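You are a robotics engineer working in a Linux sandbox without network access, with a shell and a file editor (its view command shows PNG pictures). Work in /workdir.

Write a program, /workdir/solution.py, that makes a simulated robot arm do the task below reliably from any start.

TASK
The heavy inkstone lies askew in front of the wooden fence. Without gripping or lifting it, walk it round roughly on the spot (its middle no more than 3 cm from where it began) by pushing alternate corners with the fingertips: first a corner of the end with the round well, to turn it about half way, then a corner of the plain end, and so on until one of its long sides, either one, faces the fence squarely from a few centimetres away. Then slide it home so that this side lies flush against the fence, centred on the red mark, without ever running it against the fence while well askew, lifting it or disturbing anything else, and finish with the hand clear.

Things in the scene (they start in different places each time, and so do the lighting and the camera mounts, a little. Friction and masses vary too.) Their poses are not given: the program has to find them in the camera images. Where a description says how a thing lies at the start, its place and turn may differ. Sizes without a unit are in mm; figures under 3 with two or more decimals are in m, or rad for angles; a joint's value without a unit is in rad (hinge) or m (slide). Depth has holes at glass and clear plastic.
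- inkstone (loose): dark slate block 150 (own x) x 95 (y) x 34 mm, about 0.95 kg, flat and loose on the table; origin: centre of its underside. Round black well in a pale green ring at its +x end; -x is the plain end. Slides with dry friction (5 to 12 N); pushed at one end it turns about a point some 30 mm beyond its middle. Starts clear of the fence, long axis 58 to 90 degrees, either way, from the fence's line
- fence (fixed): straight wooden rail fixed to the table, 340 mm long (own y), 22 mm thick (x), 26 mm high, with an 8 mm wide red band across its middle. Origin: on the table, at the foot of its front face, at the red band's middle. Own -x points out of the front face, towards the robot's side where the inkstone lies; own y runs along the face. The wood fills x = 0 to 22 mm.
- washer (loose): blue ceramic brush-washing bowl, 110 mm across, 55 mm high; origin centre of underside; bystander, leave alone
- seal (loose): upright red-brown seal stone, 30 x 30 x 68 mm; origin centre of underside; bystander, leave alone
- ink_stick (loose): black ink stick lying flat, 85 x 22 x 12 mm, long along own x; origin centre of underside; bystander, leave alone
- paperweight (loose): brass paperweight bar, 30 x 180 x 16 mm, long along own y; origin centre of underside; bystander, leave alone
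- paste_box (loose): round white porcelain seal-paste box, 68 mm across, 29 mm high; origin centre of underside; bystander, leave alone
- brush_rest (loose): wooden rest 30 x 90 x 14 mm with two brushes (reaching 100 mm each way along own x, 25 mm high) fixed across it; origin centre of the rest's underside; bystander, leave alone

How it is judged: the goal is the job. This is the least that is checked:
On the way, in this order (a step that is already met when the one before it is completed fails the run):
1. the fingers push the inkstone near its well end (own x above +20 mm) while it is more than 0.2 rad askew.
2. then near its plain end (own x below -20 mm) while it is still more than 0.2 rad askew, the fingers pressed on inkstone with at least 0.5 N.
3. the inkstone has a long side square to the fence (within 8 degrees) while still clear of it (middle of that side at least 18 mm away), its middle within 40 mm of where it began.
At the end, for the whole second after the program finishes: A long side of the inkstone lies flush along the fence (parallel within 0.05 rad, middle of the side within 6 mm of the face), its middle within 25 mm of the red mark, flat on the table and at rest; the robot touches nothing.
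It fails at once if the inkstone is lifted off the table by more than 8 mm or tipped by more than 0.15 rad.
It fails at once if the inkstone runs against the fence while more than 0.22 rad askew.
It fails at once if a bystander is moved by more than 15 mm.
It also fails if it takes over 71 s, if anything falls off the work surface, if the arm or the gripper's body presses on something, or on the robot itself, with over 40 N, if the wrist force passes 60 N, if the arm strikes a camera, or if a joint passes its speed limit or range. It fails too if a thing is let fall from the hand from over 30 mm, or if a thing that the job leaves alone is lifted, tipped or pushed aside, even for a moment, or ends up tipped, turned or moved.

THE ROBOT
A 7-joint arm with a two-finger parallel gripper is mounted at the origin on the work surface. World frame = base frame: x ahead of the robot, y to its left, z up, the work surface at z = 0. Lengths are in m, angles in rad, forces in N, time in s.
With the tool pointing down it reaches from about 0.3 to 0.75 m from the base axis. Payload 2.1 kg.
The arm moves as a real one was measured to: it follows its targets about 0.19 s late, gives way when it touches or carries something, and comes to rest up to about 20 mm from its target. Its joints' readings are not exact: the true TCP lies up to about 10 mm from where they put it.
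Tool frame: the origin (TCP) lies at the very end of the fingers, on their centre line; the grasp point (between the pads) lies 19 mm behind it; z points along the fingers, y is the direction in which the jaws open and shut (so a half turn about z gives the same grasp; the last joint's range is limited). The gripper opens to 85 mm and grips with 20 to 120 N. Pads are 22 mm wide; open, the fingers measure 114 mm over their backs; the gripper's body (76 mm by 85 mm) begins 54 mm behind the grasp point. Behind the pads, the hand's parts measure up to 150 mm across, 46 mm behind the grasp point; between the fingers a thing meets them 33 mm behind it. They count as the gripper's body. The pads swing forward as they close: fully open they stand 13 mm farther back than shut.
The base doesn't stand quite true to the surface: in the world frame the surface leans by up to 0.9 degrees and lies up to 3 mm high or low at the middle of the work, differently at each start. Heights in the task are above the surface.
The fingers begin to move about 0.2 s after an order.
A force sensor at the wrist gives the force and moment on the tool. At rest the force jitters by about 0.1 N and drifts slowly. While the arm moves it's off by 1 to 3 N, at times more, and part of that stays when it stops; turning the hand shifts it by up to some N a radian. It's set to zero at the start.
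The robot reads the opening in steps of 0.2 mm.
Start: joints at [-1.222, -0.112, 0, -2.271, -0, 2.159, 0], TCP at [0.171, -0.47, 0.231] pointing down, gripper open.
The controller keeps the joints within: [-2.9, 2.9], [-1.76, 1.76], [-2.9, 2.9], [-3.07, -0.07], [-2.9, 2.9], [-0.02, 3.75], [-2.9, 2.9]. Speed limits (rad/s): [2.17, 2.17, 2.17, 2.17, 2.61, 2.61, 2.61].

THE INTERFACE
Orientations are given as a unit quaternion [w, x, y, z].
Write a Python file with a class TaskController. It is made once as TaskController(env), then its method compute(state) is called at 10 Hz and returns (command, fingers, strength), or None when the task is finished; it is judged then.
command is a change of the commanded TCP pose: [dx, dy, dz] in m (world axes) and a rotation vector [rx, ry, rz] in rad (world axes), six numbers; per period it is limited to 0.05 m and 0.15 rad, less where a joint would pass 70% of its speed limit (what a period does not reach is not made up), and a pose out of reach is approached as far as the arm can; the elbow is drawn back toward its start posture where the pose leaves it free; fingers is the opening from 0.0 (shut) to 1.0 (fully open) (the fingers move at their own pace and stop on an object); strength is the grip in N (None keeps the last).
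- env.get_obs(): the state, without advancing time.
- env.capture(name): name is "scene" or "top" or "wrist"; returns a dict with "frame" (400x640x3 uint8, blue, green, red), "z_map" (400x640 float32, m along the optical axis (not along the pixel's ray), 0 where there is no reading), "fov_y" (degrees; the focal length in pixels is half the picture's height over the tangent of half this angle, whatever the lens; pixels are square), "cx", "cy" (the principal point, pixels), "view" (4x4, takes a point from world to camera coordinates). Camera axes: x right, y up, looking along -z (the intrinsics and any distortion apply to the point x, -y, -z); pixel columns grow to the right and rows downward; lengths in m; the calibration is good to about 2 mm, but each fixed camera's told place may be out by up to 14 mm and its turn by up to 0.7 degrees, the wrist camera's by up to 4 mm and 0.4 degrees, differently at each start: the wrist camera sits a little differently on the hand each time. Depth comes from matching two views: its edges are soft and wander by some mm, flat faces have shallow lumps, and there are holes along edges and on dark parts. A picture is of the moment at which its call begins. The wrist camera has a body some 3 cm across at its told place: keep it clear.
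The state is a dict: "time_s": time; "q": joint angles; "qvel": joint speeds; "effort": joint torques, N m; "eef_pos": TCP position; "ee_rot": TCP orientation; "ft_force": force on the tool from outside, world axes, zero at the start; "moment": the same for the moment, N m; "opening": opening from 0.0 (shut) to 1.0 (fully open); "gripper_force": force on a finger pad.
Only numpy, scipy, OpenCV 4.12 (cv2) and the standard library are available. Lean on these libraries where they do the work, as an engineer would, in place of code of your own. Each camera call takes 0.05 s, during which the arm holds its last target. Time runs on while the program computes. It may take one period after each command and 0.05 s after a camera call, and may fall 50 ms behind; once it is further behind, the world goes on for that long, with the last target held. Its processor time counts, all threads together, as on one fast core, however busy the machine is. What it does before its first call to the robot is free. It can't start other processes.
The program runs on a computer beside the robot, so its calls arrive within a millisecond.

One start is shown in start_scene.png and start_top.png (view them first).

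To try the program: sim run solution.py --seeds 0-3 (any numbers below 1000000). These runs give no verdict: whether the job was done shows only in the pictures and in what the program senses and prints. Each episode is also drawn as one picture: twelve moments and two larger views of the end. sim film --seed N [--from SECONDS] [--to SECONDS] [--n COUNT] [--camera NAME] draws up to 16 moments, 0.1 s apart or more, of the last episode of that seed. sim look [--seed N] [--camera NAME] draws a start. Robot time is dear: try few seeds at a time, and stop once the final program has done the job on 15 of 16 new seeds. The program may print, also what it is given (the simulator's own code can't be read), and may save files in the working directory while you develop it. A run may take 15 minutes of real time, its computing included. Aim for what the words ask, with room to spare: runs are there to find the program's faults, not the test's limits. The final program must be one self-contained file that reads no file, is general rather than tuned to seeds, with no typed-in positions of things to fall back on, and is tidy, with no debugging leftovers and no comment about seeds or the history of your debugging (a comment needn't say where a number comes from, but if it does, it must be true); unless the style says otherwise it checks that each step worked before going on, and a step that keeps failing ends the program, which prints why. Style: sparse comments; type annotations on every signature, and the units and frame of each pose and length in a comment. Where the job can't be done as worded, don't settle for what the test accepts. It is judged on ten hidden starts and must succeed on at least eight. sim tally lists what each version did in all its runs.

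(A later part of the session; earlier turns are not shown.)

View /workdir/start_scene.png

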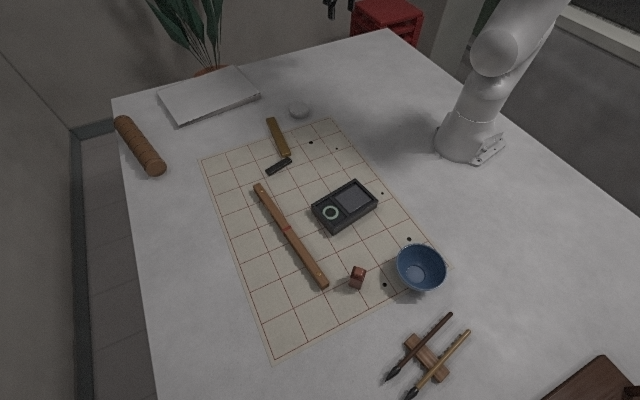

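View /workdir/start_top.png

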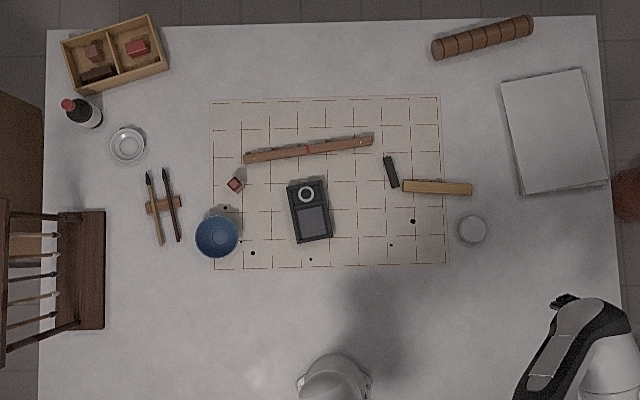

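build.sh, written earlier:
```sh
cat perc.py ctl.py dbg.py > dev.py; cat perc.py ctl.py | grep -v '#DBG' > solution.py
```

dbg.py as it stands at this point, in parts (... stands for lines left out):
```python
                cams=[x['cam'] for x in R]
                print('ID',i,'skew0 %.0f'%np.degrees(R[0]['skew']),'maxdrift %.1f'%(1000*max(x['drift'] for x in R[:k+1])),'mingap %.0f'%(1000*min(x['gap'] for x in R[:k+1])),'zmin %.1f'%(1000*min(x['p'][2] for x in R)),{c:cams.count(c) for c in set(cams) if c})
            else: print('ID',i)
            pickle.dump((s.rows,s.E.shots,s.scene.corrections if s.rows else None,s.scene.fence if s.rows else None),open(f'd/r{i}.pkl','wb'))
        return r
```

```bash
cd /workdir; sed -i 's/pickle.dump((s.rows,s.E.shots,/pickle.dump((s.rows,s.E.shots[:3]+s.E.shots[3:-3:max(1,len(s.E.shots)\/\/9)]+s.E.shots[-3:],/' dbg.py; sh build.sh; sim run dev.py --seeds 2; python3 show.py 47551 3 99 1
```

View /workdir/pics/film_6_2.png

```text
seed 2: ran (36.35 s)
  peaks (forces smoothed over 0.04 s; joint_speed as a share of its limit): {'wrist_N': 12.75, 'joint_speed': 0.35}
  printed:
    red 0.13996972 0.005348623 0.0010000000000000564 [0.3425 0.0225]
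    ring 115.595245 68.927055 [0.153  0.1026] [ 0.0012  0.0023 -0.0026]
    ring 122.37492 63.234917 [0.1516 0.0969] [-0.0019  0.0005  0.0109]
    reg top [ 0.0161 -0.0078  0.005 ] -0.012738846238358116
    ring 165.01228 92.042046 [0.1564 0.0999] [-0.0019  0.0006  0.0055]
    reg wrist [ 0.0179 -0.0157 -0.0038] -0.005577763632557401
    room 1.5620304047309506 [0.071 0.059 0.061 0.057 0.054 0.058 0.052 0.064 0.054 0.134 0.065 0.166 0.07  0.187 0.072 0.185 0.065 0.165]
    room -1.5795622488588426 [0.06  0.059 0.061 0.057 0.054 0.058 0.052 0.063 0.054 0.191 0.064 0.171 0.068 0.159 0.073 0.152 0.081 0.142]
    approach 4.3 room 0.071
    walked -59.9 [0.0003 0.0267] 0.0568 0.0452
    approach 13.4 room 0.114
    walked 0.2 [ 0.0135 -0.0147] 0.0774 0.0068
    approach 24.7 room 0.168
    Home: gap -1.3 mm, -0.9 mm off the mark, skew 0.003 rad
    ID 47551 skew0 -89 maxdrift 26.7 mingap 57 zmin -3.8 {'scene': 104}
seed 2 drawn, picture: /workdir/pics/film_7_2.png
1 run
3.00 tip [48.6  5.4] z197.1 e [ 0.4 -6.0  2.9] F [0.2 1.1 0.0] sk-89.5 g65.6 o18.8 d0.0 [ 0.8 -1.0  0.8] 
3.10 tip [50.6  4.2] z197.2 e [-1.4 -4.4  2.8] F [ 0.0  1.1 -0.4] sk-89.5 g65.6 o18.8 d0.0 [ 0.5 -0.7  0.7] 
3.20 tip [52.3  1.8] z198.1 e [-2.6 -1.8  1.9] F [-0.2  0.7  0.2] sk-89.5 g65.6 o18.8 d0.0 [ 0.2 -0.4  0.5] 
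3.30 tip [53.4 -0.4] z199.1 e [-3.4  0.6  0.9] F [0.2 0.5 0.2] sk-89.5 g65.6 o18.8 d0.0 [-0.2 -0.3  0.3] 
3.40 tip [54.2 -2.0] z199.7 e [-3.8  2.2  0.3] F [0.2 0.8 0.1] sk-89.5 g65.6 o18.8 d0.0 [-0.5 -0.2  0.2] 
3.50 tip [54.6 -2.8] z199.7 e [-4.1  3.1  0.3] F [0.1 0.9 0.2] sk-89.5 g65.6 o18.8 d0.0 [-0.7 -0.1  0.2] 
3.60 tip [54.6 -3.0] z199.2 e [-4.1  3.3  0.8] F [0.1 0.8 0.5] sk-89.5 g65.6 o18.8 d0.0 [-0.9 -0.1  0.2] 
3.70 tip [54.1 -2.3] z198.5 e [-3.7  2.6  1.5] F [0.0 0.6 0.4] sk-89.5 g65.6 o18.8 d0.0 [-0.8 -0.0  0.0] 
3.80 tip [53.5 -1.3] z197.8 e [-3.3  1.5  2.2] F [0.1 1.0 0.6] sk-89.5 g65.6 o18.8 d0.0 [-0.7  0.1 -0.2] 
3.90 tip [52.9 -0.4] z197.2 e [-2.8  0.4  2.8] F [-0.1  0.9  0.4] sk-89.5 g65.6 o18.8 d0.0 [-0.5  0.2 -0.4] 
4.00 tip [52.4  0.4] z196.6 e [-2.5 -0.4  3.4] F [0.2 1.1 0.2] sk-89.5 g65.6 o18.8 d0.0 [-0.3  0.3 -0.7] 
4.10 tip [52.0  0.9] z196.3 e [-2.2 -1.0  3.7] F [0.2 0.6 0.1] sk-89.5 g65.6 o18.8 d0.0 [-0.2  0.4 -0.9] 
4.20 tip [51.9  1.2] z196.6 e [-2.2 -1.3  3.4] F [-0.1  0.7  0.2] sk-89.5 g65.6 o18.8 d0.0 [-0.1  0.4 -1.0] 
4.30 tip [36.1 14.4] z191.2 e [-2.0 -4.1 -1.6] F [0.4 0.7 0.1] sk-89.5 g65.6 o18.8 d0.0 [-0.0  1.7 -0.9] 
4.45 tip [36.6 14.2] z193.3 e [ -1.6 -11.5 -15.3] F [0.3 1.3 0.4] sk-89.5 g65.6 o18.8 d0.0 [ 0.1  1.5 -0.7] 
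4.55 tip [37.0 13.3] z194.0 e [ -0.5 -22.5 -33.7] F [0.3 1.6 0.6] sk-89.5 g65.6 o18.8 d0.0 [ 0.0  1.4 -0.4] 
4.65 tip [36.5  9.2] z191.5 e [  2.2 -33.0 -53.0] F [0.3 1.4 1.4] sk-89.5 g65.6 o18.8 d0.0 [-0.1  1.7 -0.2] 
4.75 tip [37.0  0.5] z183.2 e [  5.0 -39.8 -68.0] F [0.5 1.8 1.5] sk-89.5 g65.6 o18.8 d0.0 [-0.3  1.5  0.0] 
4.85 tip [ 38.8 -12.5] z167.7 e [  7.1 -41.2 -74.3] F [0.1 2.2 0.7] sk-89.5 g65.6 o18.8 d0.0 [-0.4  1.0  0.2] 
4.95 tip [ 40.7 -28.0] z145.8 e [  9.1 -37.5 -70.2] F [-0.3  1.1 -0.1] sk-89.5 g65.6 o18.8 d0.0 [-0.5  0.8  0.2] 
5.05 tip [ 43.0 -43.7] z121.4 e [ 10.4 -29.4 -57.4] F [-1.1  0.9 -0.5] sk-89.5 g65.6 o18.8 d0.0 [-0.5  0.9  0.2] 
5.15 tip [ 45.7 -58.1] z98.1 e [ 10.5 -17.4 -38.1] F [-0.7 -0.3 -1.0] sk-89.5 g65.6 o18.8 d0.0 [-0.4  1.1  0.2] 
5.25 tip [ 48.2 -69.7] z78.8 e [ 10.0  -5.6 -18.8] F [ 0.7  0.6 -0.8] sk-89.5 g65.6 o18.8 d0.0 [-0.3  1.2  0.1] 
5.35 tip [ 49.2 -77.1] z65.7 e [10.2  1.8 -5.7] F [-0.1  0.3 -1.4] sk-89.5 g65.6 o18.8 d0.0 [-0.3  1.4  0.0] 
5.45 tip [ 49.2 -79.5] z60.0 e [10.7  4.3  0.0] F [-0.2  0.3 -0.9] sk-89.5 g65.6 o18.8 d0.0 [-0.3  1.5  0.0] 
5.55 tip [ 50.1 -78.9] z59.8 e [9.7 3.8 0.2] F [-0.2  0.8  0.1] sk-89.5 g65.6 o18.8 d0.0 [-0.2  1.3  0.0] 
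5.65 tip [ 51.8 -77.5] z60.4 e [ 7.8  2.7 -0.4] F [-0.2  1.0 -0.2] sk-89.5 g65.6 o18.8 d0.0 [-0.1  0.9  0.0] 
5.75 tip [ 53.3 -75.8] z61.0 e [ 6.0  1.2 -1.0] F [0.1 0.4 0.1] sk-89.5 g65.6 o18.8 d0.0 [0.1 0.6 0.0] 
5.85 tip [ 54.7 -74.1] z61.7 e [ 4.4 -0.1 -1.7] F [-0.3  0.5  0.2] sk-89.5 g65.6 o18.8 d0.0 [0.2 0.3 0.0] 
5.95 tip [ 55.9 -73.1] z62.4 e [ 3.0 -0.9 -2.4] F [-0.4  1.0 -0.1] sk-89.5 g65.6 o18.8 d0.0 [0.2 0.1 0.0] 
6.05 tip [ 56.7 -72.7] z62.9 e [ 2.1 -1.2 -2.9] F [-0.6  1.1  0.4] sk-89.5 g65.6 o18.8 d0.0 [ 0.1 -0.1  0.0] 
6.15 tip [ 57.3 -72.7] z63.2 e [ 1.5 -1.1 -3.2] F [-0.1  1.3  0.0] sk-89.5 g65.6 o18.8 d0.0 [ 0.1 -0.1  0.0] 
6.25 tip [ 57.7 -72.9] z63.3 e [ 1.2 -0.8 -3.3] F [ 0.0  0.7 -0.0] sk-89.5 g65.6 o18.8 d0.0 [ 0.0 -0.2  0.0] 
6.35 tip [ 58.1 -73.3] z63.0 e [ 0.9 -0.4 -3.0] F [0.0 1.2 0.1] sk-89.5 g65.6 o18.8 d0.0 [ 0.0 -0.2 -0.0] 
6.45 tip [ 58.4 -73.5] z62.2 e [ 0.6 -0.1 -4.0] F [0.0 0.0 0.0] sk-89.5 g65.6 o18.8 d0.0 [-0.0 -0.1 -0.0] 
6.55 tip [ 58.6 -73.7] z61.3 e [ 0.4  0.1 -8.2] F [ 0.1  0.0 -0.3] sk-89.5 g65.6 o18.8 d0.0 [-0.0 -0.1 -0.0] 
6.65 tip [ 58.9 -73.7] z60.1 e [  0.1   0.2 -14.6] F [-0.3 -0.1 -0.4] sk-89.5 g65.6 o18.8 d0.0 [-0.0 -0.1 -0.0] 
6.75 tip [ 59.1 -73.6] z57.6 e [ -0.1   0.2 -21.1] F [0.5 0.3 0.1] sk-89.5 g65.6 o18.8 d0.0 [ 0.0 -0.1 -0.0] 
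6.85 tip [ 59.2 -73.5] z53.0 e [ -0.2   0.0 -25.5] F [ 0.4 -0.0  0.7] sk-89.5 g65.6 o18.8 d0.0 [ 0.0 -0.1 -0.0] 
6.95 tip [ 59.1 -73.4] z45.6 e [ -0.1  -0.1 -25.7] F [0.2 0.2 0.3] sk-89.5 g65.6 o18.8 d0.0 [ 0.0 -0.1  0.0] 
7.05 tip [ 58.6 -73.3] z36.1 e [  0.3  -0.2 -21.3] F [-0.1  0.4  0.1] sk-89.5 g65.6 o18.8 d0.0 [ 0.1 -0.1  0.0] 
7.15 tip [ 58.1 -73.3] z25.8 e [  0.8  -0.3 -12.8] F [0.7 0.2 0.3] sk-89.5 g65.6 o18.8 d0.0 [ 0.1 -0.0  0.0] 
7.25 tip [ 57.8 -73.4] z16.4 e [ 1.1 -0.3 -3.4] F [-0.5 -0.1 -0.4] sk-89.5 g65.6 o18.8 d0.0 [0.1 0.1 0.0] 
7.35 tip [ 58.0 -73.4] z9.5 e [ 1.0 -0.2  3.5] F [-0.7  0.4 -0.9] sk-89.5 g65.6 o18.8 d0.0 [0.1 0.2 0.0] 
7.45 tip [ 58.6 -73.4] z6.2 e [ 0.3 -0.1  6.8] F [-0.0  0.0 -0.7] sk-89.5 g65.6 o18.8 d0.0 [0.1 0.2 0.0] 
7.55 tip [ 59.8 -73.3] z6.1 e [-0.8 -0.1  6.9] F [-0.1  0.0 -0.3] sk-89.5 g65.6 o18.8 d0.0 [0.1 0.1 0.0] 
7.65 tip [ 61.4 -72.9] z7.3 e [-2.5 -0.1  5.7] F [-0.3 -0.2 -0.2] sk-89.5 g65.6 o18.8 d0.0 [ 0.1 -0.0 -0.0] 
7.75 tip [ 62.8 -72.6] z8.2 e [-3.9 -0.3  4.8] F [-0.2  0.0 -0.7] sk-89.5 g65.6 o18.8 d0.0 [ 0.1 -0.2 -0.0] 
7.85 tip [ 63.5 -72.4] z8.7 e [-4.6 -0.4  4.3] F [-0.3  0.0 -0.5] sk-89.5 g65.6 o18.8 d0.0 [ 0.1 -0.3 -0.0] 
7.95 tip [ 63.6 -72.3] z8.8 e [-4.8 -0.4  4.2] F [-0.2  0.1 -0.4] sk-89.5 g65.6 o18.8 d0.0 [ 0.0 -0.3  0.0] 
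8.05 tip [ 63.6 -72.3] z8.8 e [-4.7 -0.4  4.2] F [-0.2  0.0 -0.4] sk-89.5 g65.6 o18.8 d0.0 [ 0.0 -0.3  0.0] 
8.15 tip [ 63.6 -72.4] z8.8 e [-4.8 -0.3  4.2] F [ 0.0  0.0 -0.4] sk-89.5 g65.6 o18.8 d0.0 [ 0.0 -0.3  0.0] 
8.25 tip [ 63.9 -72.4] z9.3 e [-5.0 -0.2  3.7] F [-0.3  0.2 -0.5] sk-89.5 g65.6 o18.8 d0.0 [ 0.0 -0.3  0.0] 
8.35 tip [ 64.4 -72.4] z10.2 e [-5.5 -0.2  2.8] F [-0.1  0.2 -0.4] sk-89.5 g65.6 o18.8 d0.0 [ 0.0 -0.4  0.0] 
8.45 tip [ 64.9 -72.3] z11.2 e [-6.0 -0.1  1.8] F [ 0.3 -0.2 -0.6] sk-89.5 g65.6 o18.8 d0.0 [ 0.0 -0.5  0.0] 
8.55 tip [ 65.4 -72.3] z12.2 e [-6.5 -0.1  0.8] F [ 0.1  0.1 -0.6] sk-89.5 g65.6 o18.8 d0.0 [ 0.0 -0.6  0.0] 
8.65 tip [ 65.8 -72.2] z12.9 e [-6.9 -0.1  0.1] F [ 0.2 -0.1 -0.4] sk-89.5 g65.6 o18.8 d0.0 [ 0.0 -0.6  0.0] 
8.75 tip [ 65.6 -72.0] z13.3 e [-6.9  4.0 -0.3] F [0.0 0.0 0.0] sk-89.6 g65.6 o18.8 d0.1 [ 0.0 -0.6  0.0] scene
8.90 tip [ 64.1 -72.1] z13.1 e [-5.4  8.0 -0.1] F [0.1 0.1 0.2] sk-89.7 g65.6 o18.7 d0.2 [ 0.0 -0.5  0.0] scene
9.05 tip [ 62.8 -70.4] z13.1 e [-4.4 10.1 -0.1] F [-0.0 -0.4  0.4] sk-89.6 g65.6 o18.6 d0.2 [ 0.0 -0.5  0.1] scene
9.20 tip [ 61.9 -66.2] z13.1 e [-4.0  9.8 -0.1] F [ 0.1  0.2 -0.2] sk-89.6 g65.6 o18.7 d0.1 [ 0.1 -0.5  0.4] scene
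9.35 tip [ 61.0 -61.7] z13.1 e [-3.4  9.1 -0.1] F [0.2 0.3 0.6] sk-89.5 g65.6 o18.7 d0.1 [ 0.2 -0.5  0.8] scene
9.50 tip [ 60.1 -57.7] z13.1 e [-2.8  9.1 -0.1] F [ 0.6 -2.7 -0.4] sk-89.6 g65.6 o18.7 d0.2 [ 0.2 -0.5  1.0] scene
9.65 tip [ 59.9 -57.9] z13.1 e [-2.2 12.7 -0.1] F [ 0.9 -2.2  0.5] sk-89.3 g65.5 o19.0 d0.2 [ 0.1 -0.5  1.1] scene
9.80 tip [ 60.1 -57.5] z13.1 e [-1.7 15.9 -0.1] F [ 1.2 -2.8  0.3] sk-89.3 g65.8 o19.2 d0.5 [-0.0 -0.5  1.1] scene
9.95 tip [ 59.7 -57.7] z13.2 e [ 1.7 16.3 -0.2] F [ 1.0 -2.6  0.1] sk-88.2 g66.3 o21.3 d3.1 [-0.1 -0.5  0.9] scene
10.10 tip [ 59.5 -57.7] z13.3 e [ 5.3 15.4 -0.3] F [ 1.3 -2.2 -0.8] sk-86.7 g67.8 o24.1 d6.9 [-0.1 -0.4  0.7] scene
10.25 tip [ 58.6 -58.2] z13.9 e [ 9.3 14.4 -0.9] F [ 0.7 -2.3 -1.3] sk-85.0 g68.8 o27.3 d10.8 [-0.1 -0.1  0.5] scene
10.40 tip [ 58.5 -57.8] z15.5 e [12.2 14.0 -2.5] F [-0.2 -1.4 -1.3] sk-83.3 g69.7 o29.2 d13.5 [-0.0  0.2  0.3] scene
10.55 tip [ 56.2 -58.2] z17.3 e [14.4 14.1 -4.3] F [-0.1 -1.2 -1.2] sk-81.1 g67.5 o31.4 d14.8 [-0.0  0.3  0.2] scene
10.70 tip [ 55.7 -57.7] z18.0 e [15.6 14.2 -5.0] F [ 0.1 -0.5 -0.8] sk-79.1 g66.1 o32.9 d16.1 [0.0 0.4 0.1] scene
10.85 tip [ 55.4 -57.6] z17.8 e [16.1 14.5 -4.8] F [-1.1 -1.7  0.6] sk-76.7 g64.6 o34.5 d17.3 [0.0 0.4 0.1] scene
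11.00 tip [ 55.1 -57.5] z17.7 e [16.3 14.8 -4.7] F [-1.2 -1.5  1.1] sk-74.2 g62.9 o35.9 d18.5 [0.0 0.3 0.0] scene
11.15 tip [ 54.7 -57.2] z17.4 e [15.9 15.0 -4.4] F [-1.3 -1.2  1.2] sk-71.7 g60.8 o37.4 d19.5 [0.1 0.2 0.0] scene
11.30 tip [ 55.0 -57.4] z16.7 e [14.8 14.3 -3.7] F [-1.3 -1.4  1.8] sk-69.3 g59.3 o39.1 d20.9 [ 0.1  0.1 -0.0] scene
11.45 tip [ 56.1 -57.3] z15.8 e [13.2 12.9 -2.8] F [-1.0 -1.7  1.7] sk-67.1 g58.6 o40.2 d22.0 [ 0.1  0.0 -0.0] scene
11.60 tip [ 57.1 -57.1] z14.8 e [11.4 11.0 -1.8] F [-1.0 -1.5  1.4] sk-65.3 g57.9 o41.6 d23.3 [ 0.1 -0.1 -0.1] scene
11.75 tip [ 58.1 -56.9] z13.9 e [ 9.8  9.4 -0.9] F [-0.4 -1.5  1.7] sk-63.7 g57.5 o42.4 d24.0 [ 0.1 -0.1 -0.0] scene
11.90 tip [ 58.6 -56.6] z13.2 e [ 8.7  8.3 -0.2] F [-0.7 -1.7  1.9] sk-62.8 g57.1 o43.0 d24.6 [ 0.1 -0.1 -0.0] scene
12.05 tip [ 59.0 -56.7] z12.7 e [8.0 8.0 0.3] F [-0.4 -1.8  1.6] sk-62.2 g56.9 o43.7 d25.2 [ 0.0 -0.1 -0.0] scene
12.20 tip [ 59.2 -56.6] z12.5 e [7.7 8.0 0.5] F [-0.7 -1.7  1.5] sk-61.6 g56.8 o44.1 d25.6 [ 0.0 -0.1 -0.0] scene
12.35 tip [ 59.4 -56.6] z12.4 e [7.5 8.0 0.6] F [-0.4 -1.8  1.5] sk-60.9 g56.8 o44.2 d25.8 [ 0.0 -0.0 -0.0] scene
12.50 tip [ 59.3 -56.8] z12.4 e [ 4.9 -0.3  0.6] F [-0.5 -2.1  1.0] sk-60.1 g57.0 o44.5 d26.1 [-0.0 -0.0 -0.0] scene
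12.65 tip [ 60.0 -55.9] z12.5 e [ 2.3 -8.6  0.5] F [-0.6 -1.5  1.3] sk-60.1 g57.0 o44.5 d26.1 [-0.0 -0.0  0.0] 
12.75 tip [ 59.9 -56.5] z12.4 e [ 2.3 -8.1  0.6] F [0.2 0.3 0.5] sk-60.1 g57.0 o44.5 d26.1 [-0.0 -0.0 -0.1] 
12.85 tip [ 59.2 -58.9] z12.1 e [ 2.1 -5.6  7.8] F [-0.3  0.9  0.9] sk-60.1 g57.0 o44.5 d26.1 [-0.1  0.0 -0.3] 
12.95 tip [ 58.4 -62.3] z12.0 e [ 1.7 -2.1 24.5] F [ 0.1 -0.5  0.4] sk-60.1 g57.0 o44.5 d26.1 [-0.3  0.0 -0.5] 
13.05 tip [ 58.0 -64.1] z12.0 e [ 1.5 -0.3 41.1] F [-0.1  0.3 -0.1] sk-60.1 g57.0 o44.5 d26.1 [-0.3 -0.0 -0.7] 
13.15 tip [ 58.6 -64.7] z14.8 e [ 0.7  0.1 45.2] F [ 0.1  0.0 -0.8] sk-60.1 g57.0 o44.5 d26.1 [-0.4 -0.0 -0.7] 
13.25 tip [ 59.9 -65.2] z24.9 e [-0.7  0.1 35.1] F [-0.1  1.2 -0.3] sk-60.1 g57.0 o44.5 d26.1 [-0.4  0.0 -0.8] 
13.35 tip [ 61.6 -65.7] z39.8 e [-2.4  0.1 20.2] F [ 0.3  0.3 -0.4] sk-60.1 g57.0 o44.5 d26.1 [-0.4 -0.1 -0.8] 
13.45 tip [ 61.9 -66.8] z52.3 e [-6.8  1.9  7.7] F [-0.5  0.1  1.4] sk-59.9 g56.8 o45.2 d26.7 [-0.3 -0.2 -0.9] scene
13.60 tip [ 62.6 -67.0] z59.0 e [-16.8   7.2   1.0] F [-0.3  0.0  0.9] sk-59.9 g56.8 o45.2 d26.7 [-0.3 -0.4 -0.9] 
13.70 tip [ 62.0 -66.8] z58.5 e [-30.8  15.7   1.5] F [ 0.1 -0.0  0.4] sk-59.9 g56.8 o45.2 d26.7 [-0.3 -0.3 -0.9] 
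13.80 tip [ 58.9 -65.2] z56.6 e [-46.3  26.2   3.4] F [ 0.9 -0.8  0.4] sk-59.9 g56.8 o45.2 d26.7 [-0.3  0.1 -0.8] 
13.90 tip [ 51.2 -58.3] z54.1 e [-58.3  34.7   5.9] F [ 1.4 -0.5  0.8] sk-59.9 g56.8 o45.2 d26.7 [-0.3  0.8 -0.5] 
14.00 tip [ 40.1 -44.6] z52.9 e [-65.7  38.5   7.1] F [ 0.2 -1.3  0.1] sk-59.9 g56.8 o45.2 d26.7 [-0.1  1.6  0.2] 
14.10 tip [ 27.5 -25.8] z53.1 e [-69.0  37.5   6.9] F [ 1.7 -0.7  0.2] sk-59.9 g56.8 o45.2 d26.7 [0.0 1.8 0.8] 
14.20 tip [12.8 -4.0] z53.9 e [-66.6  32.8   6.1] F [-0.0 -0.4  0.7] sk-59.9 g56.8 o45.2 d26.7 [0.1 1.9 1.0] 
14.30 tip [-3.6 18.5] z54.8 e [-58.3  25.8   5.2] F [0.8 1.3 0.1] sk-59.9 g56.8 o45.2 d26.7 [0.2 2.0 1.2] 
14.40 tip [-20.5  39.1] z55.7 e [-44.7  17.4   4.3] F [ 0.1 -0.2 -0.6] sk-59.9 g56.8 o45.2 d26.7 [0.2 2.1 1.2] 
14.50 tip [-36.2  56.2] z56.5 e [-27.3   8.6   3.5] F [-0.7  0.3  0.1] sk-59.9 g56.8 o45.2 d26.7 [0.2 2.2 1.3] 
14.60 tip [-49.2  68.5] z57.5 e [-10.9   1.4   2.5] F [-1.2  1.1  0.8] sk-59.9 g56.8 o45.2 d26.7 [0.2 2.3 1.3] 
14.70 tip [-58.3  75.3] z58.6 e [-0.1 -1.9  1.4] F [-0.7  0.7  0.7] sk-59.9 g56.8 o45.2 d26.7 [0.1 2.3 1.3] 
14.80 tip [-63.0  77.2] z59.7 e [ 5.1 -2.1  0.3] F [-1.0  0.4  0.2] sk-59.9 g56.8 o45.2 d26.7 [0.1 2.2 1.3] 
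14.90 tip [-64.1  77.1] z60.4 e [ 6.0 -1.7 -0.4] F [-0.2  0.2  0.5] sk-59.9 g56.8 o45.2 d26.7 [0.1 1.9 1.1] 
15.00 tip [-63.5  77.0] z60.5 e [ 5.4 -1.8 -0.5] F [-0.3  0.4  0.4] sk-59.9 g56.8 o45.2 d26.7 [0.3 1.5 0.8] 
15.10 tip [-62.5  76.4] z60.2 e [ 4.3 -1.5 -0.2] F [-0.9  0.8  0.5] sk-59.9 g56.8 o45.2 d26.7 [0.4 1.1 0.4] 
15.20 tip [-61.6  75.4] z59.8 e [ 3.1 -0.9  0.2] F [-0.2  0.6  0.3] sk-59.9 g56.8 o45.2 d26.7 [0.5 0.7 0.1] 
15.30 tip [-60.9  74.4] z59.6 e [ 2.1 -0.2 -1.4] F [0.0 0.0 0.0] sk-59.9 g56.8 o45.2 d26.7 [ 0.6  0.4 -0.2] 
15.40 tip [-60.2  73.7] z59.6 e [ 1.2  0.2 -6.5] F [ 0.2 -0.1  0.3] sk-59.9 g56.8 o45.2 d26.7 [ 0.5  0.2 -0.4] 
15.50 tip [-59.7  73.4] z59.6 e [  0.7   0.4 -14.1] F [0.1 0.2 0.4] sk-59.9 g56.8 o45.2 d26.7 [ 0.4  0.0 -0.4] 
15.60 tip [-59.8  73.3] z59.1 e [  0.7   0.5 -22.6] F [-0.1 -0.1  0.5] sk-59.9 g56.8 o45.2 d26.7 [ 0.3 -0.2 -0.4] 
15.70 tip [-60.8  73.3] z57.3 e [  1.6   0.8 -29.8] F [ 0.3 -0.0  0.9] sk-59.9 g56.8 o45.2 d26.7 [ 0.2 -0.4 -0.3] 
15.80 tip [-61.9  73.4] z52.7 e [  2.7   1.1 -32.8] F [0.1 0.4 1.3] sk-59.9 g56.8 o45.2 d26.7 [ 0.1 -0.5 -0.2] 
15.90 tip [-62.7  73.5] z44.7 e [  3.5   1.3 -29.9] F [0.5 0.6 0.7] sk-59.9 g56.8 o45.2 d26.7 [ 0.1 -0.5 -0.2] 
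16.00 tip [-63.7  73.6] z34.0 e [  4.4   1.5 -21.0] F [ 0.1 -0.8  0.2] sk-59.9 g56.8 o45.2 d26.7 [ 0.0 -0.5 -0.1] 
16.10 tip [-65.5  73.6] z22.5 e [ 6.1  2.1 -9.5] F [-0.3  0.5 -0.1] sk-59.9 g56.8 o45.2 d26.7 [ 0.0 -0.3 -0.1] 
16.20 tip [-67.1  73.7] z12.9 e [7.7 2.6 0.1] F [ 0.0 -0.6 -0.8] sk-59.9 g56.8 o45.2 d26.7 [-0.0 -0.0 -0.1] 
16.30 tip [-67.0  73.7] z7.2 e [7.6 2.5 5.8] F [ 0.3 -0.1 -0.3] sk-59.9 g56.8 o45.2 d26.7 [-0.1  0.2 -0.1] 
16.40 tip [-64.8  73.6] z5.3 e [5.5 1.8 7.7] F [ 0.4 -0.3 -0.6] sk-59.9 g56.8 o45.2 d26.7 [-0.1  0.2 -0.1] 
16.50 tip [-61.4  73.6] z6.1 e [2.3 0.7 6.9] F [ 0.6 -0.5 -0.3] sk-59.9 g56.8 o45.2 d26.7 [-0.0 -0.0 -0.1] 
16.60 tip [-58.1  73.5] z7.8 e [-0.9 -0.3  5.2] F [-0.0 -0.4  0.1] sk-59.9 g56.8 o45.2 d26.7 [ 0.1 -0.4 -0.1] 
16.70 tip [-55.5  73.5] z9.3 e [-3.3 -1.2  3.7] F [-0.1 -0.1  0.1] sk-59.9 g56.8 o45.2 d26.7 [ 0.1 -0.6 -0.1] 
16.80 tip [-54.0  73.5] z10.1 e [-4.7 -1.7  2.9] F [-0.1 -0.4 -0.1] sk-59.9 g56.8 o45.2 d26.7 [ 0.2 -0.7 -0.1] 
< truncated lines 146-156 >
... e [ -2.9 -12.9   1.7] F [-0.4  1.5 -0.9] sk-59.3 g63.6 o40.7 d24.6 [-0.4  0.0 -0.4] scene
18.20 tip [-48.8  69.4] z11.2 e [ -5.5 -16.9   1.8] F [-1.1  1.8 -0.4] sk-58.9 g63.3 o40.1 d23.9 [-0.4  0.1 -0.5] scene
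18.35 tip [-47.3  69.9] z11.2 e [ -8.2 -19.6   1.8] F [-0.5  1.8 -0.9] sk-57.1 g62.7 o38.5 d22.3 [-0.5  0.1 -0.5] scene
18.50 tip [-46.2  69.9] z11.3 e [-10.0 -19.7   1.7] F [-0.2  2.4 -1.5] sk-54.5 g62.0 o36.0 d19.7 [-0.6  0.2 -0.4] scene
18.65 tip [-44.8  69.8] z12.0 e [-10.5 -18.9   1.0] F [ 0.0  1.6 -0.8] sk-51.1 g62.6 o33.0 d17.2 [-0.6  0.4 -0.3] scene
18.80 tip [-45.6  69.5] z13.4 e [-10.0 -18.6  -0.4] F [ 0.3  1.9 -0.5] sk-48.5 g63.1 o30.8 d15.4 [-0.6  0.5 -0.2] scene
18.95 tip [-47.0  69.5] z14.7 e [ -8.6 -18.7  -1.7] F [ 0.1  2.1 -0.7] sk-46.2 g63.8 o28.8 d13.9 [-0.5  0.7 -0.1] scene
19.10 tip [-49.6  69.3] z15.7 e [ -6.5 -18.3  -2.7] F [ 0.0  1.5 -0.4] sk-44.3 g64.2 o27.0 d12.6 [-0.4  0.9 -0.0] scene
19.25 tip [-51.6  75.6] z16.1 e [ -4.4 -17.7  -3.1] F [-0.2  1.4  0.0] sk-42.3 g60.2 o20.8 d5.1 [-0.3  1.1  0.0] scene
19.40 tip [-56.8  68.1] z16.0 e [ -3.1 -17.0  -3.0] F [-0.1  1.7  0.0] sk-43.3 g62.3 o22.0 d8.0 [-0.2  0.9  0.0] scene
19.55 tip [-56.9  68.3] z15.6 e [ -2.0 -16.6  -2.6] F [-0.2  1.8 -0.0] sk-41.0 g62.9 o20.1 d7.1 [-0.1  0.7  0.0] scene
19.70 tip [-53.4  73.2] z15.0 e [ -1.1 -16.7  -2.0] F [-0.5  1.6  0.2] sk-35.8 g63.5 o17.2 d5.2 [-0.0  0.5  0.0] scene
19.85 tip [-54.4  67.9] z14.4 e [ -0.4 -17.0  -1.4] F [-0.7  1.3  0.3] sk-34.3 g67.7 o18.3 d8.3 [0.0 0.3 0.0] scene
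20.00 tip [-54.9  70.7] z13.8 e [  0.5 -16.9  -0.8] F [-0.6  1.2  0.1] sk-32.3 g65.9 o15.1 d6.4 [0.1 0.2 0.0] scene
20.15 tip [-55.2  67.8] z13.3 e [  1.3 -16.7  -0.3] F [-0.3  1.7 -0.1] sk-30.1 g69.1 o15.0 d7.9 [0.1 0.1 0.0] scene
20.30 tip [-56.0  67.4] z12.9 e [  2.0 -16.4   0.1] F [-0.6  1.5  0.2] sk-28.5 g69.4 o13.1 d8.3 [0.1 0.1 0.0] scene
20.45 tip [-55.2  68.5] z12.7 e [  2.8 -16.1   0.3] F [-0.5  1.6  0.2] sk-25.4 g70.7 o11.3 d8.9 [0.1 0.1 0.0] scene
20.60 tip [-55.2  68.2] z12.5 e [  3.6 -15.9   0.5] F [-0.4  1.9 -0.2] sk-23.2 g72.1 o9.7 d10.1 [0.0 0.1 0.0] scene
20.75 tip [-55.7  67.8] z12.5 e [  4.5 -15.5   0.5] F [-0.6  2.0 -0.1] sk-21.1 g73.5 o8.4 d11.1 [ 0.0  0.1 -0.0] scene
20.90 tip [-58.4  66.1] z12.5 e [  5.7 -14.8   0.5] F [-1.5  0.8  0.1] sk-20.4 g73.5 o7.6 d11.7 [ 0.0  0.1 -0.0] scene
21.05 tip [-59.9  65.9] z12.5 e [  7.3 -13.7   0.5] F [-1.1  1.9  0.3] sk-18.5 g74.4 o6.6 d12.4 [ 0.0  0.1 -0.0] scene
21.20 tip [-61.4  65.1] z12.5 e [  9.1 -12.8   0.5] F [-1.7  1.4  0.1] sk-17.0 g75.8 o5.8 d13.2 [ 0.0  0.1 -0.0] scene
21.35 tip [-64.5  63.8] z12.4 e [ 11.3 -11.9   0.6] F [-1.1  1.6  0.1] sk-16.3 g76.0 o5.7 d13.2 [ 0.0  0.1 -0.0] scene
21.50 tip [-66.2  64.1] z12.5 e [ 13.8 -11.0   0.5] F [-0.8  1.5 -0.0] sk-14.9 g76.7 o5.3 d13.6 [0.0 0.1 0.0] scene
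21.65 tip [-69.0  60.3] z13.3 e [14.8 -9.1 -0.3] F [-0.9  0.1  0.2] sk-14.9 g76.8 o4.8 d14.1 [ 0.0 -0.0 -0.0] scene
21.80 tip [-71.2  58.0] z14.4 e [15.4 -7.1 -1.4] F [-1.2  0.7 -0.7] sk-14.1 g76.8 o4.6 d14.3 [ 0.0 -0.3 -0.1] scene
21.95 tip [-72.4  57.0] z15.1 e [17.3 -7.1 -2.1] F [-1.2  0.4 -1.0] sk-13.7 g76.3 o4.4 d14.5 [ 0.0 -0.4 -0.0] scene
22.10 tip [-72.1  57.0] z16.1 e [18.3 -6.4 -3.1] F [-1.4  0.4 -1.0] sk-12.2 g76.9 o3.8 d15.1 [ 0.0 -0.6 -0.0] scene
22.25 tip [-71.5  57.8] z17.1 e [18.0 -4.7 -4.1] F [-1.8  0.1 -1.2] sk-10.1 g77.5 o3.5 d15.8 [ 0.0 -0.8 -0.0] scene
22.40 tip [-71.1  57.9] z16.9 e [16.9 -2.7 -3.9] F [-2.2 -0.1  0.4] sk-8.3 g77.5 o3.3 d16.5 [ 0.0 -0.9 -0.0] scene
22.55 tip [-70.1  58.4] z16.7 e [15.2 -0.8 -3.7] F [-2.4 -0.4  0.5] sk-6.3 g78.0 o3.3 d17.3 [ 0.0 -1.1 -0.0] scene
22.70 tip [-69.6  59.0] z16.6 e [14.0  0.9 -3.6] F [-2.9 -0.5  1.8] sk-4.9 g78.1 o3.5 d17.9 [ 0.0 -1.0 -0.1] scene
22.85 tip [-69.9  59.0] z16.5 e [13.3  2.3 -3.5] F [-3.3 -0.7  2.0] sk-4.1 g77.9 o4.3 d17.8 [-0.0 -0.8 -0.1] scene
23.00 tip [-69.5  59.3] z16.4 e [12.9  3.4 -3.4] F [-3.7 -1.2  2.9] sk-3.3 g78.0 o4.6 d18.2 [-0.0 -0.6 -0.1] scene
23.15 tip [-69.2  59.9] z16.1 e [12.8  4.1 -3.1] F [-3.5 -1.3  3.2] sk-2.6 g77.9 o5.2 d18.4 [-0.0 -0.3 -0.1] scene
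23.30 tip [-68.8  59.8] z15.4 e [12.6  4.6 -2.4] F [-3.4 -0.7  3.0] sk-2.1 g77.7 o5.5 d18.7 [-0.1 -0.2 -0.1] scene
23.45 tip [-68.4  59.9] z14.5 e [12.3  5.1 -1.5] F [-3.2 -0.7  2.8] sk-1.6 g77.6 o6.1 d18.8 [-0.1 -0.1 -0.1] scene
23.60 tip [-67.5  60.0] z13.6 e [12.0  5.4 -0.6] F [-3.2 -0.5  2.8] sk-0.9 g77.8 o6.2 d19.2 [-0.1 -0.1 -0.1] scene
23.75 tip [-65.8  60.1] z12.8 e [6.1 4.4 0.2] F [-2.9 -0.5  2.8] sk-0.3 g77.9 o5.4 d20.3 [-0.1 -0.0 -0.1] scene
23.90 tip [-65.6  59.1] z12.3 e [-4.2  2.4  0.7] F [-3.2 -0.8  2.8] sk-0.3 g77.9 o5.4 d20.3 [-0.1  0.0 -0.1] 
24.00 tip [-65.5  59.2] z12.0 e [-8.8  1.4  1.0] F [-0.4  0.1  0.4] sk-0.3 g77.9 o5.4 d20.3 [-0.1  0.1 -0.1] 
24.10 tip [-65.6  59.8] z11.4 e [-8.2  1.3  1.6] F [ 0.1 -0.0  0.4] sk-0.3 g77.9 o5.4 d20.3 [-0.1  0.1 -0.0] 
24.20 tip [-66.3  62.3] z10.0 e [-5.6  1.5  9.9] F [-0.1 -0.1  0.8] sk-0.3 g77.9 o5.4 d20.3 [-0.1  0.4  0.0] 
24.30 tip [-67.1  65.2] z8.4 e [-2.6  1.9 28.1] F [-0.6  0.0 -0.2] sk-0.3 g77.9 o5.4 d20.3 [-0.1  0.7  0.1] 
24.40 tip [-67.4  65.8] z8.2 e [-2.0  2.0 44.9] F [-0.5 -0.2 -0.7] sk-0.3 g77.9 o5.4 d20.3 [-0.1  0.7  0.1] 
24.50 tip [-66.8  63.5] z12.7 e [-4.4  1.8 47.3] F [-0.4 -0.4 -1.0] sk-0.3 g77.9 o5.4 d20.3 [-0.1  0.3  0.1] 
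24.60 tip [-66.1  61.2] z24.4 e [-6.8  1.5 35.6] F [-0.1  0.1 -0.9] sk-0.3 g77.9 o5.4 d20.3 [-0.0 -0.0  0.1] 
24.70 tip [-66.4  60.8] z40.3 e [-7.3 11.0 19.7] F [-0.6 -0.9 -0.7] sk0.2 g77.4 o6.8 d19.9 [ 0.0 -0.3  0.1] scene
24.85 tip [-66.1  61.0] z57.3 e [-4.4 34.2  2.7] F [-0.2  0.1  0.9] sk0.2 g77.4 o6.8 d19.9 [ 0.1 -0.8  0.1] 
24.95 tip [-64.0  62.9] z60.3 e [-0.3 55.4 -0.3] F [-0.1 -0.4  0.3] sk0.2 g77.4 o6.8 d19.9 [ 0.2 -0.9  0.3] 
25.05 tip [-54.9  65.9] z60.1 e [ 2.3 55.6 -0.1] F [-0.7 -1.4 -0.7] sk0.2 g77.4 o6.8 d19.9 [ 0.4 -0.8  0.9] 
25.15 tip [-35.8  71.8] z60.0 e [ 4.7 35.7 -0.0] F [-0.0  0.1 -1.2] sk0.2 g77.4 o6.8 d19.9 [ 0.7 -0.6  1.0] 
25.25 tip [-13.0  78.8] z60.6 e [ 7.5 12.0 -0.6] F [-0.1  1.0 -1.0] sk0.2 g77.4 o6.8 d19.9 [ 0.9 -0.5  1.2] 
25.35 tip [ 1.9 83.2] z61.4 e [ 9.3 -3.4 -1.4] F [-1.4  1.4 -0.3] sk0.2 g77.4 o6.8 d19.9 [ 1.1 -0.5  1.5] 
25.45 tip [ 5.6 84.3] z61.7 e [ 9.6 -7.2 -1.7] F [-0.8  1.1 -0.1] sk0.2 g77.4 o6.8 d19.9 [ 1.1 -0.5  1.5] 
25.55 tip [ 4.3 83.6] z61.9 e [ 9.2 -5.8 -1.9] F [-0.8  0.0  0.2] sk0.2 g77.4 o6.8 d19.9 [ 1.0 -0.4  1.3] 
25.65 tip [ 2.6 81.9] z62.3 e [ 7.9 -3.8 -2.3] F [-0.6  0.3  0.3] sk0.2 g77.4 o6.8 d19.9 [ 1.0 -0.3  0.9] 
25.75 tip [ 1.1 79.5] z62.4 e [ 5.8 -1.9 -2.4] F [-0.3 -0.1  0.4] sk0.2 g77.4 o6.8 d19.9 [ 0.8 -0.2  0.5] 
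25.85 tip [-0.1 77.0] z62.1 e [ 3.5 -0.3 -2.1] F [-0.4  0.1  0.2] sk0.2 g77.4 o6.8 d19.9 [ 0.7 -0.1  0.2] 
25.95 tip [-0.9 74.8] z61.4 e [ 1.4  0.9 -1.4] F [-0.3  0.2  0.0] sk0.2 g77.4 o6.8 d19.9 [ 0.5 -0.0 -0.1] 
26.05 tip [-1.2 73.1] z60.4 e [-0.2  1.5 -0.4] F [-0.2  0.4  0.3] sk0.2 g77.4 o6.8 d19.9 [ 0.3  0.0 -0.2] 
26.15 tip [-1.2 72.0] z59.5 e [-1.3  1.7 -1.1] F [0.0 0.0 0.0] sk0.2 g77.4 o6.8 d19.9 [ 0.2  0.1 -0.3] 
26.25 tip [-1.2 71.3] z58.8 e [-1.9  1.8 -4.9] F [-0.2 -0.2  0.3] sk0.2 g77.4 o6.8 d19.9 [ 0.1  0.1 -0.3] 
26.35 tip [-1.1 71.3] z58.2 e [ -1.9   1.7 -11.2] F [ 0.0 -0.2  0.3] sk0.2 g77.4 o6.8 d19.9 [ 0.0  0.1 -0.3] 
26.45 tip [-1.0 72.1] z56.8 e [ -1.2   1.5 -18.3] F [-0.0 -0.3  0.3] sk0.2 g77.4 o6.8 d19.9 [-0.0  0.3 -0.2] 
26.55 tip [-1.0 73.9] z53.7 e [  0.6   1.2 -24.2] F [ 0.0 -0.4  0.3] sk0.2 g77.4 o6.8 d19.9 [-0.1  0.6 -0.2] 
26.65 tip [-1.5 76.7] z48.4 e [  3.5   1.2 -27.4] F [-0.0 -0.1  0.8] sk0.2 g77.4 o6.8 d19.9 [-0.3  1.2 -0.1] 
26.75 tip [-1.8 78.3] z41.0 e [  5.1   1.1 -26.9] F [-0.1 -0.4  0.8] sk0.2 g77.4 o6.8 d19.9 [-0.3  1.4 -0.1] 
26.85 tip [-1.6 78.2] z31.9 e [  5.0   0.9 -22.3] F [-0.0 -0.4  0.5] sk0.2 g77.4 o6.8 d19.9 [-0.3  1.3 -0.1] 
26.95 tip [-1.4 77.8] z21.7 e [  4.5   0.8 -13.7] F [-0.5 -0.3 -0.1] sk0.2 g77.4 o6.8 d19.9 [-0.3  1.1 -0.0] 
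27.05 tip [-1.2 77.1] z12.2 e [ 3.8  0.8 -4.2] F [-0.1  0.3 -0.5] sk0.2 g77.4 o6.8 d19.9 [-0.2  0.8 -0.0] 
27.15 tip [-0.9 76.1] z5.0 e [2.8 0.6 3.0] F [ 0.0  0.0 -0.6] sk0.2 g77.4 o6.8 d19.9 [-0.2  0.7 -0.0] 
27.25 tip [-0.5 74.8] z1.2 e [1.4 0.4 6.8] F [ 0.1  0.1 -0.6] sk0.2 g77.4 o6.8 d19.9 [-0.1  0.5 -0.0] 
27.35 tip [ 0.0 73.4] z0.5 e [-0.1  0.2  7.5] F [-0.3  0.1 -0.4] sk0.2 g77.4 o6.8 d19.9 [-0.1  0.3 -0.0] 
27.45 tip [ 0.6 71.9] z1.3 e [-1.6 -0.1  6.7] F [-0.5 -0.1  0.0] sk0.2 g77.4 o6.8 d19.9 [-0.1  0.2 -0.0] 
27.55 tip [ 1.2 70.6] z2.1 e [-3.0 -0.5  5.9] F [-0.3 -0.2  0.3] sk0.2 g77.4 o6.8 d19.9 [-0.1  0.0 -0.0] 
27.65 tip [ 1.5 69.9] z2.5 e [-3.8 -0.7  5.5] F [-0.3 -0.2  0.3] sk0.2 g77.4 o6.8 d19.9 [-0.0 -0.0 -0.0] 
27.75 tip [ 1.7 69.6] z2.7 e [-4.1 -0.7  5.3] F [-0.0  0.1  0.2] sk0.2 g77.4 o6.8 d19.9 [-0.0 -0.1 -0.0] 
27.85 tip [ 1.7 69.6] z2.8 e [-4.1 -0.7  5.2] F [-0.3 -0.2  0.2] sk0.2 g77.4 o6.8 d19.9 [-0.0 -0.1 -0.0] 
27.95 tip [ 1.8 69.2] z3.3 e [-4.5 -0.8  4.7] F [-0.3  0.2  0.2] sk0.2 g77.4 o6.8 d19.9 [-0.0 -0.1 -0.0] 
28.05 tip [ 1.9 68.6] z4.4 e [-5.1 -0.8  3.6] F [-0.3 -0.2 -0.3] sk0.2 g77.4 o6.8 d19.9 [-0.0 -0.3 -0.0] 
28.15 tip [ 2.2 67.8] z5.6 e [-5.9 -0.9  2.4] F [-0.1 -0.1 -0.1] sk0.2 g77.4 o6.8 d19.9 [-0.0 -0.4 -0.0] 
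28.25 tip [ 2.4 67.1] z6.9 e [-6.7 -1.0  1.1] F [ 0.3 -0.3  0.0] sk0.2 g77.4 o6.8 d19.9 [ 0.0 -0.5 -0.0] 
28.35 tip [ 2.6 66.7] z7.8 e [-7.1 -1.1  0.2] F [ 0.0 -0.1  0.5] sk0.2 g77.4 o6.8 d19.9 [ 0.0 -0.6 -0.0] 
28.45 tip [ 2.4 67.2] z8.2 e [-6.6 -1.0 -0.2] F [0.1 0.2 0.1] sk0.2 g77.4 o6.8 d19.9 [ 0.0 -0.6 -0.0] 
28.55 tip [ 2.0 68.2] z8.3 e [-0.5 -2.2 -0.3] F [0.0 0.0 0.0] sk0.1 g77.7 o6.7 d19.8 [ 0.0 -0.5 -0.0] scene
28.70 tip [ 1.8 70.4] z8.1 e [ 6.5 -3.2 -0.1] F [ 0.0 -0.4 -0.0] sk0.1 g77.5 o6.2 d20.2 [-0.0 -0.4 -0.0] scene
28.85 tip [ 0.7 70.2] z8.3 e [11.3 -3.7 -0.3] F [0.3 0.1 0.3] sk0.2 g77.4 o6.4 d20.1 [-0.0 -0.4 -0.1] scene
29.00 tip [-0.9 68.9] z8.7 e [15.2 -3.4 -0.7] F [-0.0 -0.1 -0.2] sk0.1 g77.6 o6.4 d20.1 [-0.1 -0.5 -0.2] scene
29.15 tip [-1.9 65.1] z10.6 e [16.4 -3.6 -2.6] F [-0.0 -0.2  0.1] sk0.1 g77.6 o6.8 d19.8 [-0.1 -0.8 -0.4] scene
29.30 tip [-2.2 64.6] z11.6 e [20.7 -4.5 -3.6] F [-1.9  0.1 -1.8] sk0.1 g77.6 o6.8 d19.9 [-0.2 -0.5 -0.4] scene
29.45 tip [-1.5 64.5] z11.9 e [25.1 -5.7 -3.9] F [-2.4  0.7 -1.9] sk0.2 g77.0 o6.1 d20.6 [-0.3 -0.1 -0.5] scene
29.60 tip [-1.8 64.3] z11.8 e [26.6 -6.6 -3.8] F [-2.9  0.5 -0.8] sk-0.4 g73.5 o5.7 d23.4 [-0.4  0.1 -0.6] scene
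29.75 tip [-1.3 64.1] z11.7 e [26.4 -6.6 -3.7] F [-3.4  1.0  0.0] sk-0.7 g68.3 o4.6 d28.1 [-0.4  0.1 -0.5] scene
29.90 tip [-2.0 64.0] z11.6 e [26.0 -6.1 -3.6] F [-3.8  0.7  0.5] sk-0.8 g62.7 o4.4 d33.1 [-0.4  0.0 -0.4] scene
30.05 tip [-2.7 63.8] z11.5 e [25.7 -5.7 -3.5] F [-3.2  0.7  1.5] sk-0.7 g57.8 o4.3 d37.8 [-0.4 -0.0 -0.2] scene
30.20 tip [-3.1 63.8] z11.4 e [25.6 -5.4 -3.4] F [-3.6  1.2  1.7] sk-0.4 g52.9 o4.2 d42.6 [-0.4 -0.1 -0.1] scene
30.35 tip [-2.7 63.8] z11.3 e [25.5 -5.1 -3.3] F [-3.8  1.0  2.6] sk-0.0 g48.3 o3.4 d47.7 [-0.4 -0.1  0.1] scene
30.50 tip [-2.1 63.8] z11.2 e [25.4 -4.7 -3.2] F [-3.9  0.9  2.6] sk-0.2 g42.9 o1.9 d53.1 [-0.4 -0.1  0.1] scene
30.65 tip [-1.7 63.7] z11.0 e [25.4 -4.3 -3.0] F [-4.4  0.9  3.1] sk0.1 g38.0 o1.2 d58.1 [-0.3 -0.1  0.1] scene
30.80 tip [-1.8 63.7] z10.9 e [25.4 -3.9 -2.9] F [-4.0  0.9  3.5] sk-0.0 g33.0 o0.5 d63.1 [-0.2 -0.1  0.1] scene
30.95 tip [-2.6 63.8] z10.8 e [25.4 -3.7 -2.8] F [-4.4  0.6  3.9] sk-0.1 g27.8 o0.8 d67.9 [-0.2 -0.1  0.1] scene
31.10 tip [-1.8 63.6] z10.7 e [25.1 -3.2 -2.7] F [-4.2  0.8  4.1] sk-0.1 g23.0 o-0.3 d72.9 [-0.1 -0.1  0.0] scene
31.25 tip [-2.7 63.7] z10.6 e [23.7 -2.7 -2.6] F [-4.2  0.6  4.5] sk-0.2 g17.8 o0.3 d77.7 [-0.1 -0.0  0.0] scene
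31.40 tip [-3.2 63.8] z10.5 e [21.4 -2.1 -2.5] F [-4.2  1.0  4.5] sk-0.2 g12.7 o0.5 d82.6 [-0.1 -0.0 -0.0] scene
31.55 tip [-1.8 63.7] z10.0 e [19.0 -1.5 -2.0] F [-4.6  0.9  4.2] sk-0.2 g8.6 o-1.0 d86.9 [-0.1 -0.0 -0.0] scene
31.70 tip [-1.5 63.0] z9.2 e [17.3 -1.2 -1.2] F [-4.4  0.9  5.1] sk0.1 g6.3 o-1.0 d89.4 [-0.0 -0.0 -0.0] scene
31.85 tip [-1.4 67.2] z8.4 e [16.5 -1.1 -0.4] F [-4.2  1.1  4.7] sk-0.0 g-0.1 o-1.2 d95.7 [-0.0  0.0 -0.0] scene
32.00 tip [-1.3 65.9] z7.9 e [16.4 -1.1  0.1] F [-4.8  0.8  4.8] sk0.0 g-0.5 o-1.1 d96.0 [-0.0  0.0 -0.0] scene
32.15 tip [-1.0 64.8] z7.7 e [16.4 -1.1  0.3] F [-4.6  0.9  4.8] sk0.2 g-1.0 o-1.2 d96.4 [-0.0  0.0 -0.0] scene
32.30 tip [-1.2 64.6] z7.7 e [17.7 -1.3  0.3] F [-5.7  1.1  5.0] sk-0.0 g-0.9 o-1.4 d96.5 [-0.0  0.2 -0.0] scene
32.45 tip [-1.2 64.7] z7.7 e [19.1 -1.4  0.3] F [-6.4  1.0  5.5] sk0.2 g-1.2 o-1.2 d96.6 [-0.0  0.4  0.0] scene
32.60 tip [-1.5 64.5] z7.7 e [20.4 -1.5  0.3] F [-7.2  0.8  5.8] sk0.0 g-1.0 o-1.2 d96.6 [-0.0  0.5  0.1] scene
32.75 tip [-1.5 64.4] z7.8 e [21.8 -1.6  0.2] F [-7.7  0.8  6.0] sk0.1 g-1.1 o-1.2 d96.6 [-0.0  0.6  0.2] scene
32.90 tip [-1.7 64.4] z7.8 e [23.2 -1.9  0.2] F [-8.5  1.1  6.0] sk0.1 g-1.1 o-1.1 d96.6 [-0.0  0.6  0.2] scene
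33.05 tip [-1.6 64.3] z7.8 e [24.7 -2.1  0.2] F [-9.2  1.1  6.6] sk0.1 g-1.1 o-1.2 d96.6 [-0.0  0.7  0.2] scene
33.20 tip [-1.6 64.4] z7.8 e [26.2 -2.4  0.2] F [-9.7  1.3  6.8] sk0.2 g-1.3 o-1.1 d96.6 [-0.0  0.7  0.2] scene
33.35 tip [-1.6 64.4] z7.8 e [22.9 -2.0  0.2] F [-10.3   1.1   7.0] sk0.2 g-1.3 o-1.1 d96.6 [-0.0  0.7  0.2] scene
33.50 tip [-1.6 64.3] z7.8 e [14.4 -1.0  0.2] F [-11.0   1.3   7.2] sk0.2 g-1.3 o-1.1 d96.6 [0.0 0.7 0.2] 
33.60 tip [-1.6 64.3] z7.8 e [3.9 0.1 0.2] F [-10.9   1.4   7.2] sk0.2 g-1.3 o-1.1 d96.6 [0.0 0.7 0.2] 
33.70 tip [-1.7 64.6] z7.7 e [-4.4  1.1  0.3] F [-8.0  1.4  8.4] sk0.2 g-1.3 o-1.1 d96.6 [0.0 0.7 0.2] 
33.80 tip [-1.6 64.7] z7.0 e [-7.5  1.3  1.0] F [-2.4  1.3  3.4] sk0.2 g-1.3 o-1.1 d96.6 [0.0 0.6 0.2] 
33.90 tip [-1.9 65.5] z3.8 e [-6.7  1.5  4.2] F [-0.3 -0.2  0.2] sk0.2 g-1.3 o-1.1 d96.6 [ 0.1 -0.1  0.2] 
34.00 tip [-2.9 69.0] z-0.7 e [-3.1  1.8 16.3] F [-0.5 -0.3 -0.4] sk0.2 g-1.3 o-1.1 d96.6 [ 0.1 -0.4  0.2] 
34.10 tip [-3.7 72.1] z-3.8 e [ 0.1  2.1 37.8] F [-0.1  0.5 -0.4] sk0.2 g-1.3 o-1.1 d96.6 [ 0.1 -0.4  0.2] 
34.20 tip [-3.8 72.3] z-2.8 e [ 0.3  2.2 55.2] F [-0.4 -0.0 -1.3] sk0.2 g-1.3 o-1.1 d96.6 [ 0.1 -0.4  0.2] 
34.30 tip [-2.6 68.3] z5.5 e [-3.8  1.7 54.5] F [ 0.4  0.1 -1.0] sk0.2 g-1.3 o-1.1 d96.6 [ 0.2 -1.1  0.2] 
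34.40 tip [-1.7 64.8] z21.8 e [-7.4  1.4 38.2] F [-0.5  0.3 -0.3] sk0.2 g-1.3 o-1.1 d96.6 [ 0.3 -1.6  0.2] 
34.50 tip [-1.5 62.8] z41.8 e [-9.5  1.3 27.0] F [ 0.4  0.5 -0.1] sk0.2 g-1.3 o-0.9 d96.6 [ 0.3 -1.8  0.2] scene
34.65 tip [-1.7 62.9] z61.1 e [-9.3  1.5 28.9] F [-0.0 -0.0  1.0] sk0.2 g-1.3 o-0.9 d96.6 [ 0.3 -2.2  0.2] 
34.75 tip [-2.2 64.7] z65.1 e [-7.5  1.7 46.1] F [-0.4 -0.1 -0.6] sk0.2 g-1.3 o-0.9 d96.6 [ 0.3 -2.1  0.2] 
34.85 tip [-3.0 67.3] z70.2 e [-4.7  2.1 49.8] F [-0.2 -0.4 -1.2] sk0.2 g-1.3 o-0.9 d96.6 [ 0.2 -1.6  0.2] 
34.95 tip [-3.9 69.8] z82.6 e [-2.2  2.4 37.4] F [-0.4  0.2 -1.3] sk0.2 g-1.3 o-0.9 d96.6 [ 0.2 -1.1  0.2] 
35.05 tip [-4.3 70.7] z100.3 e [-1.3  2.7 19.7] F [-0.6 -0.5 -0.2] sk0.2 g-1.3 o-0.9 d96.6 [ 0.2 -1.1  0.2]
```

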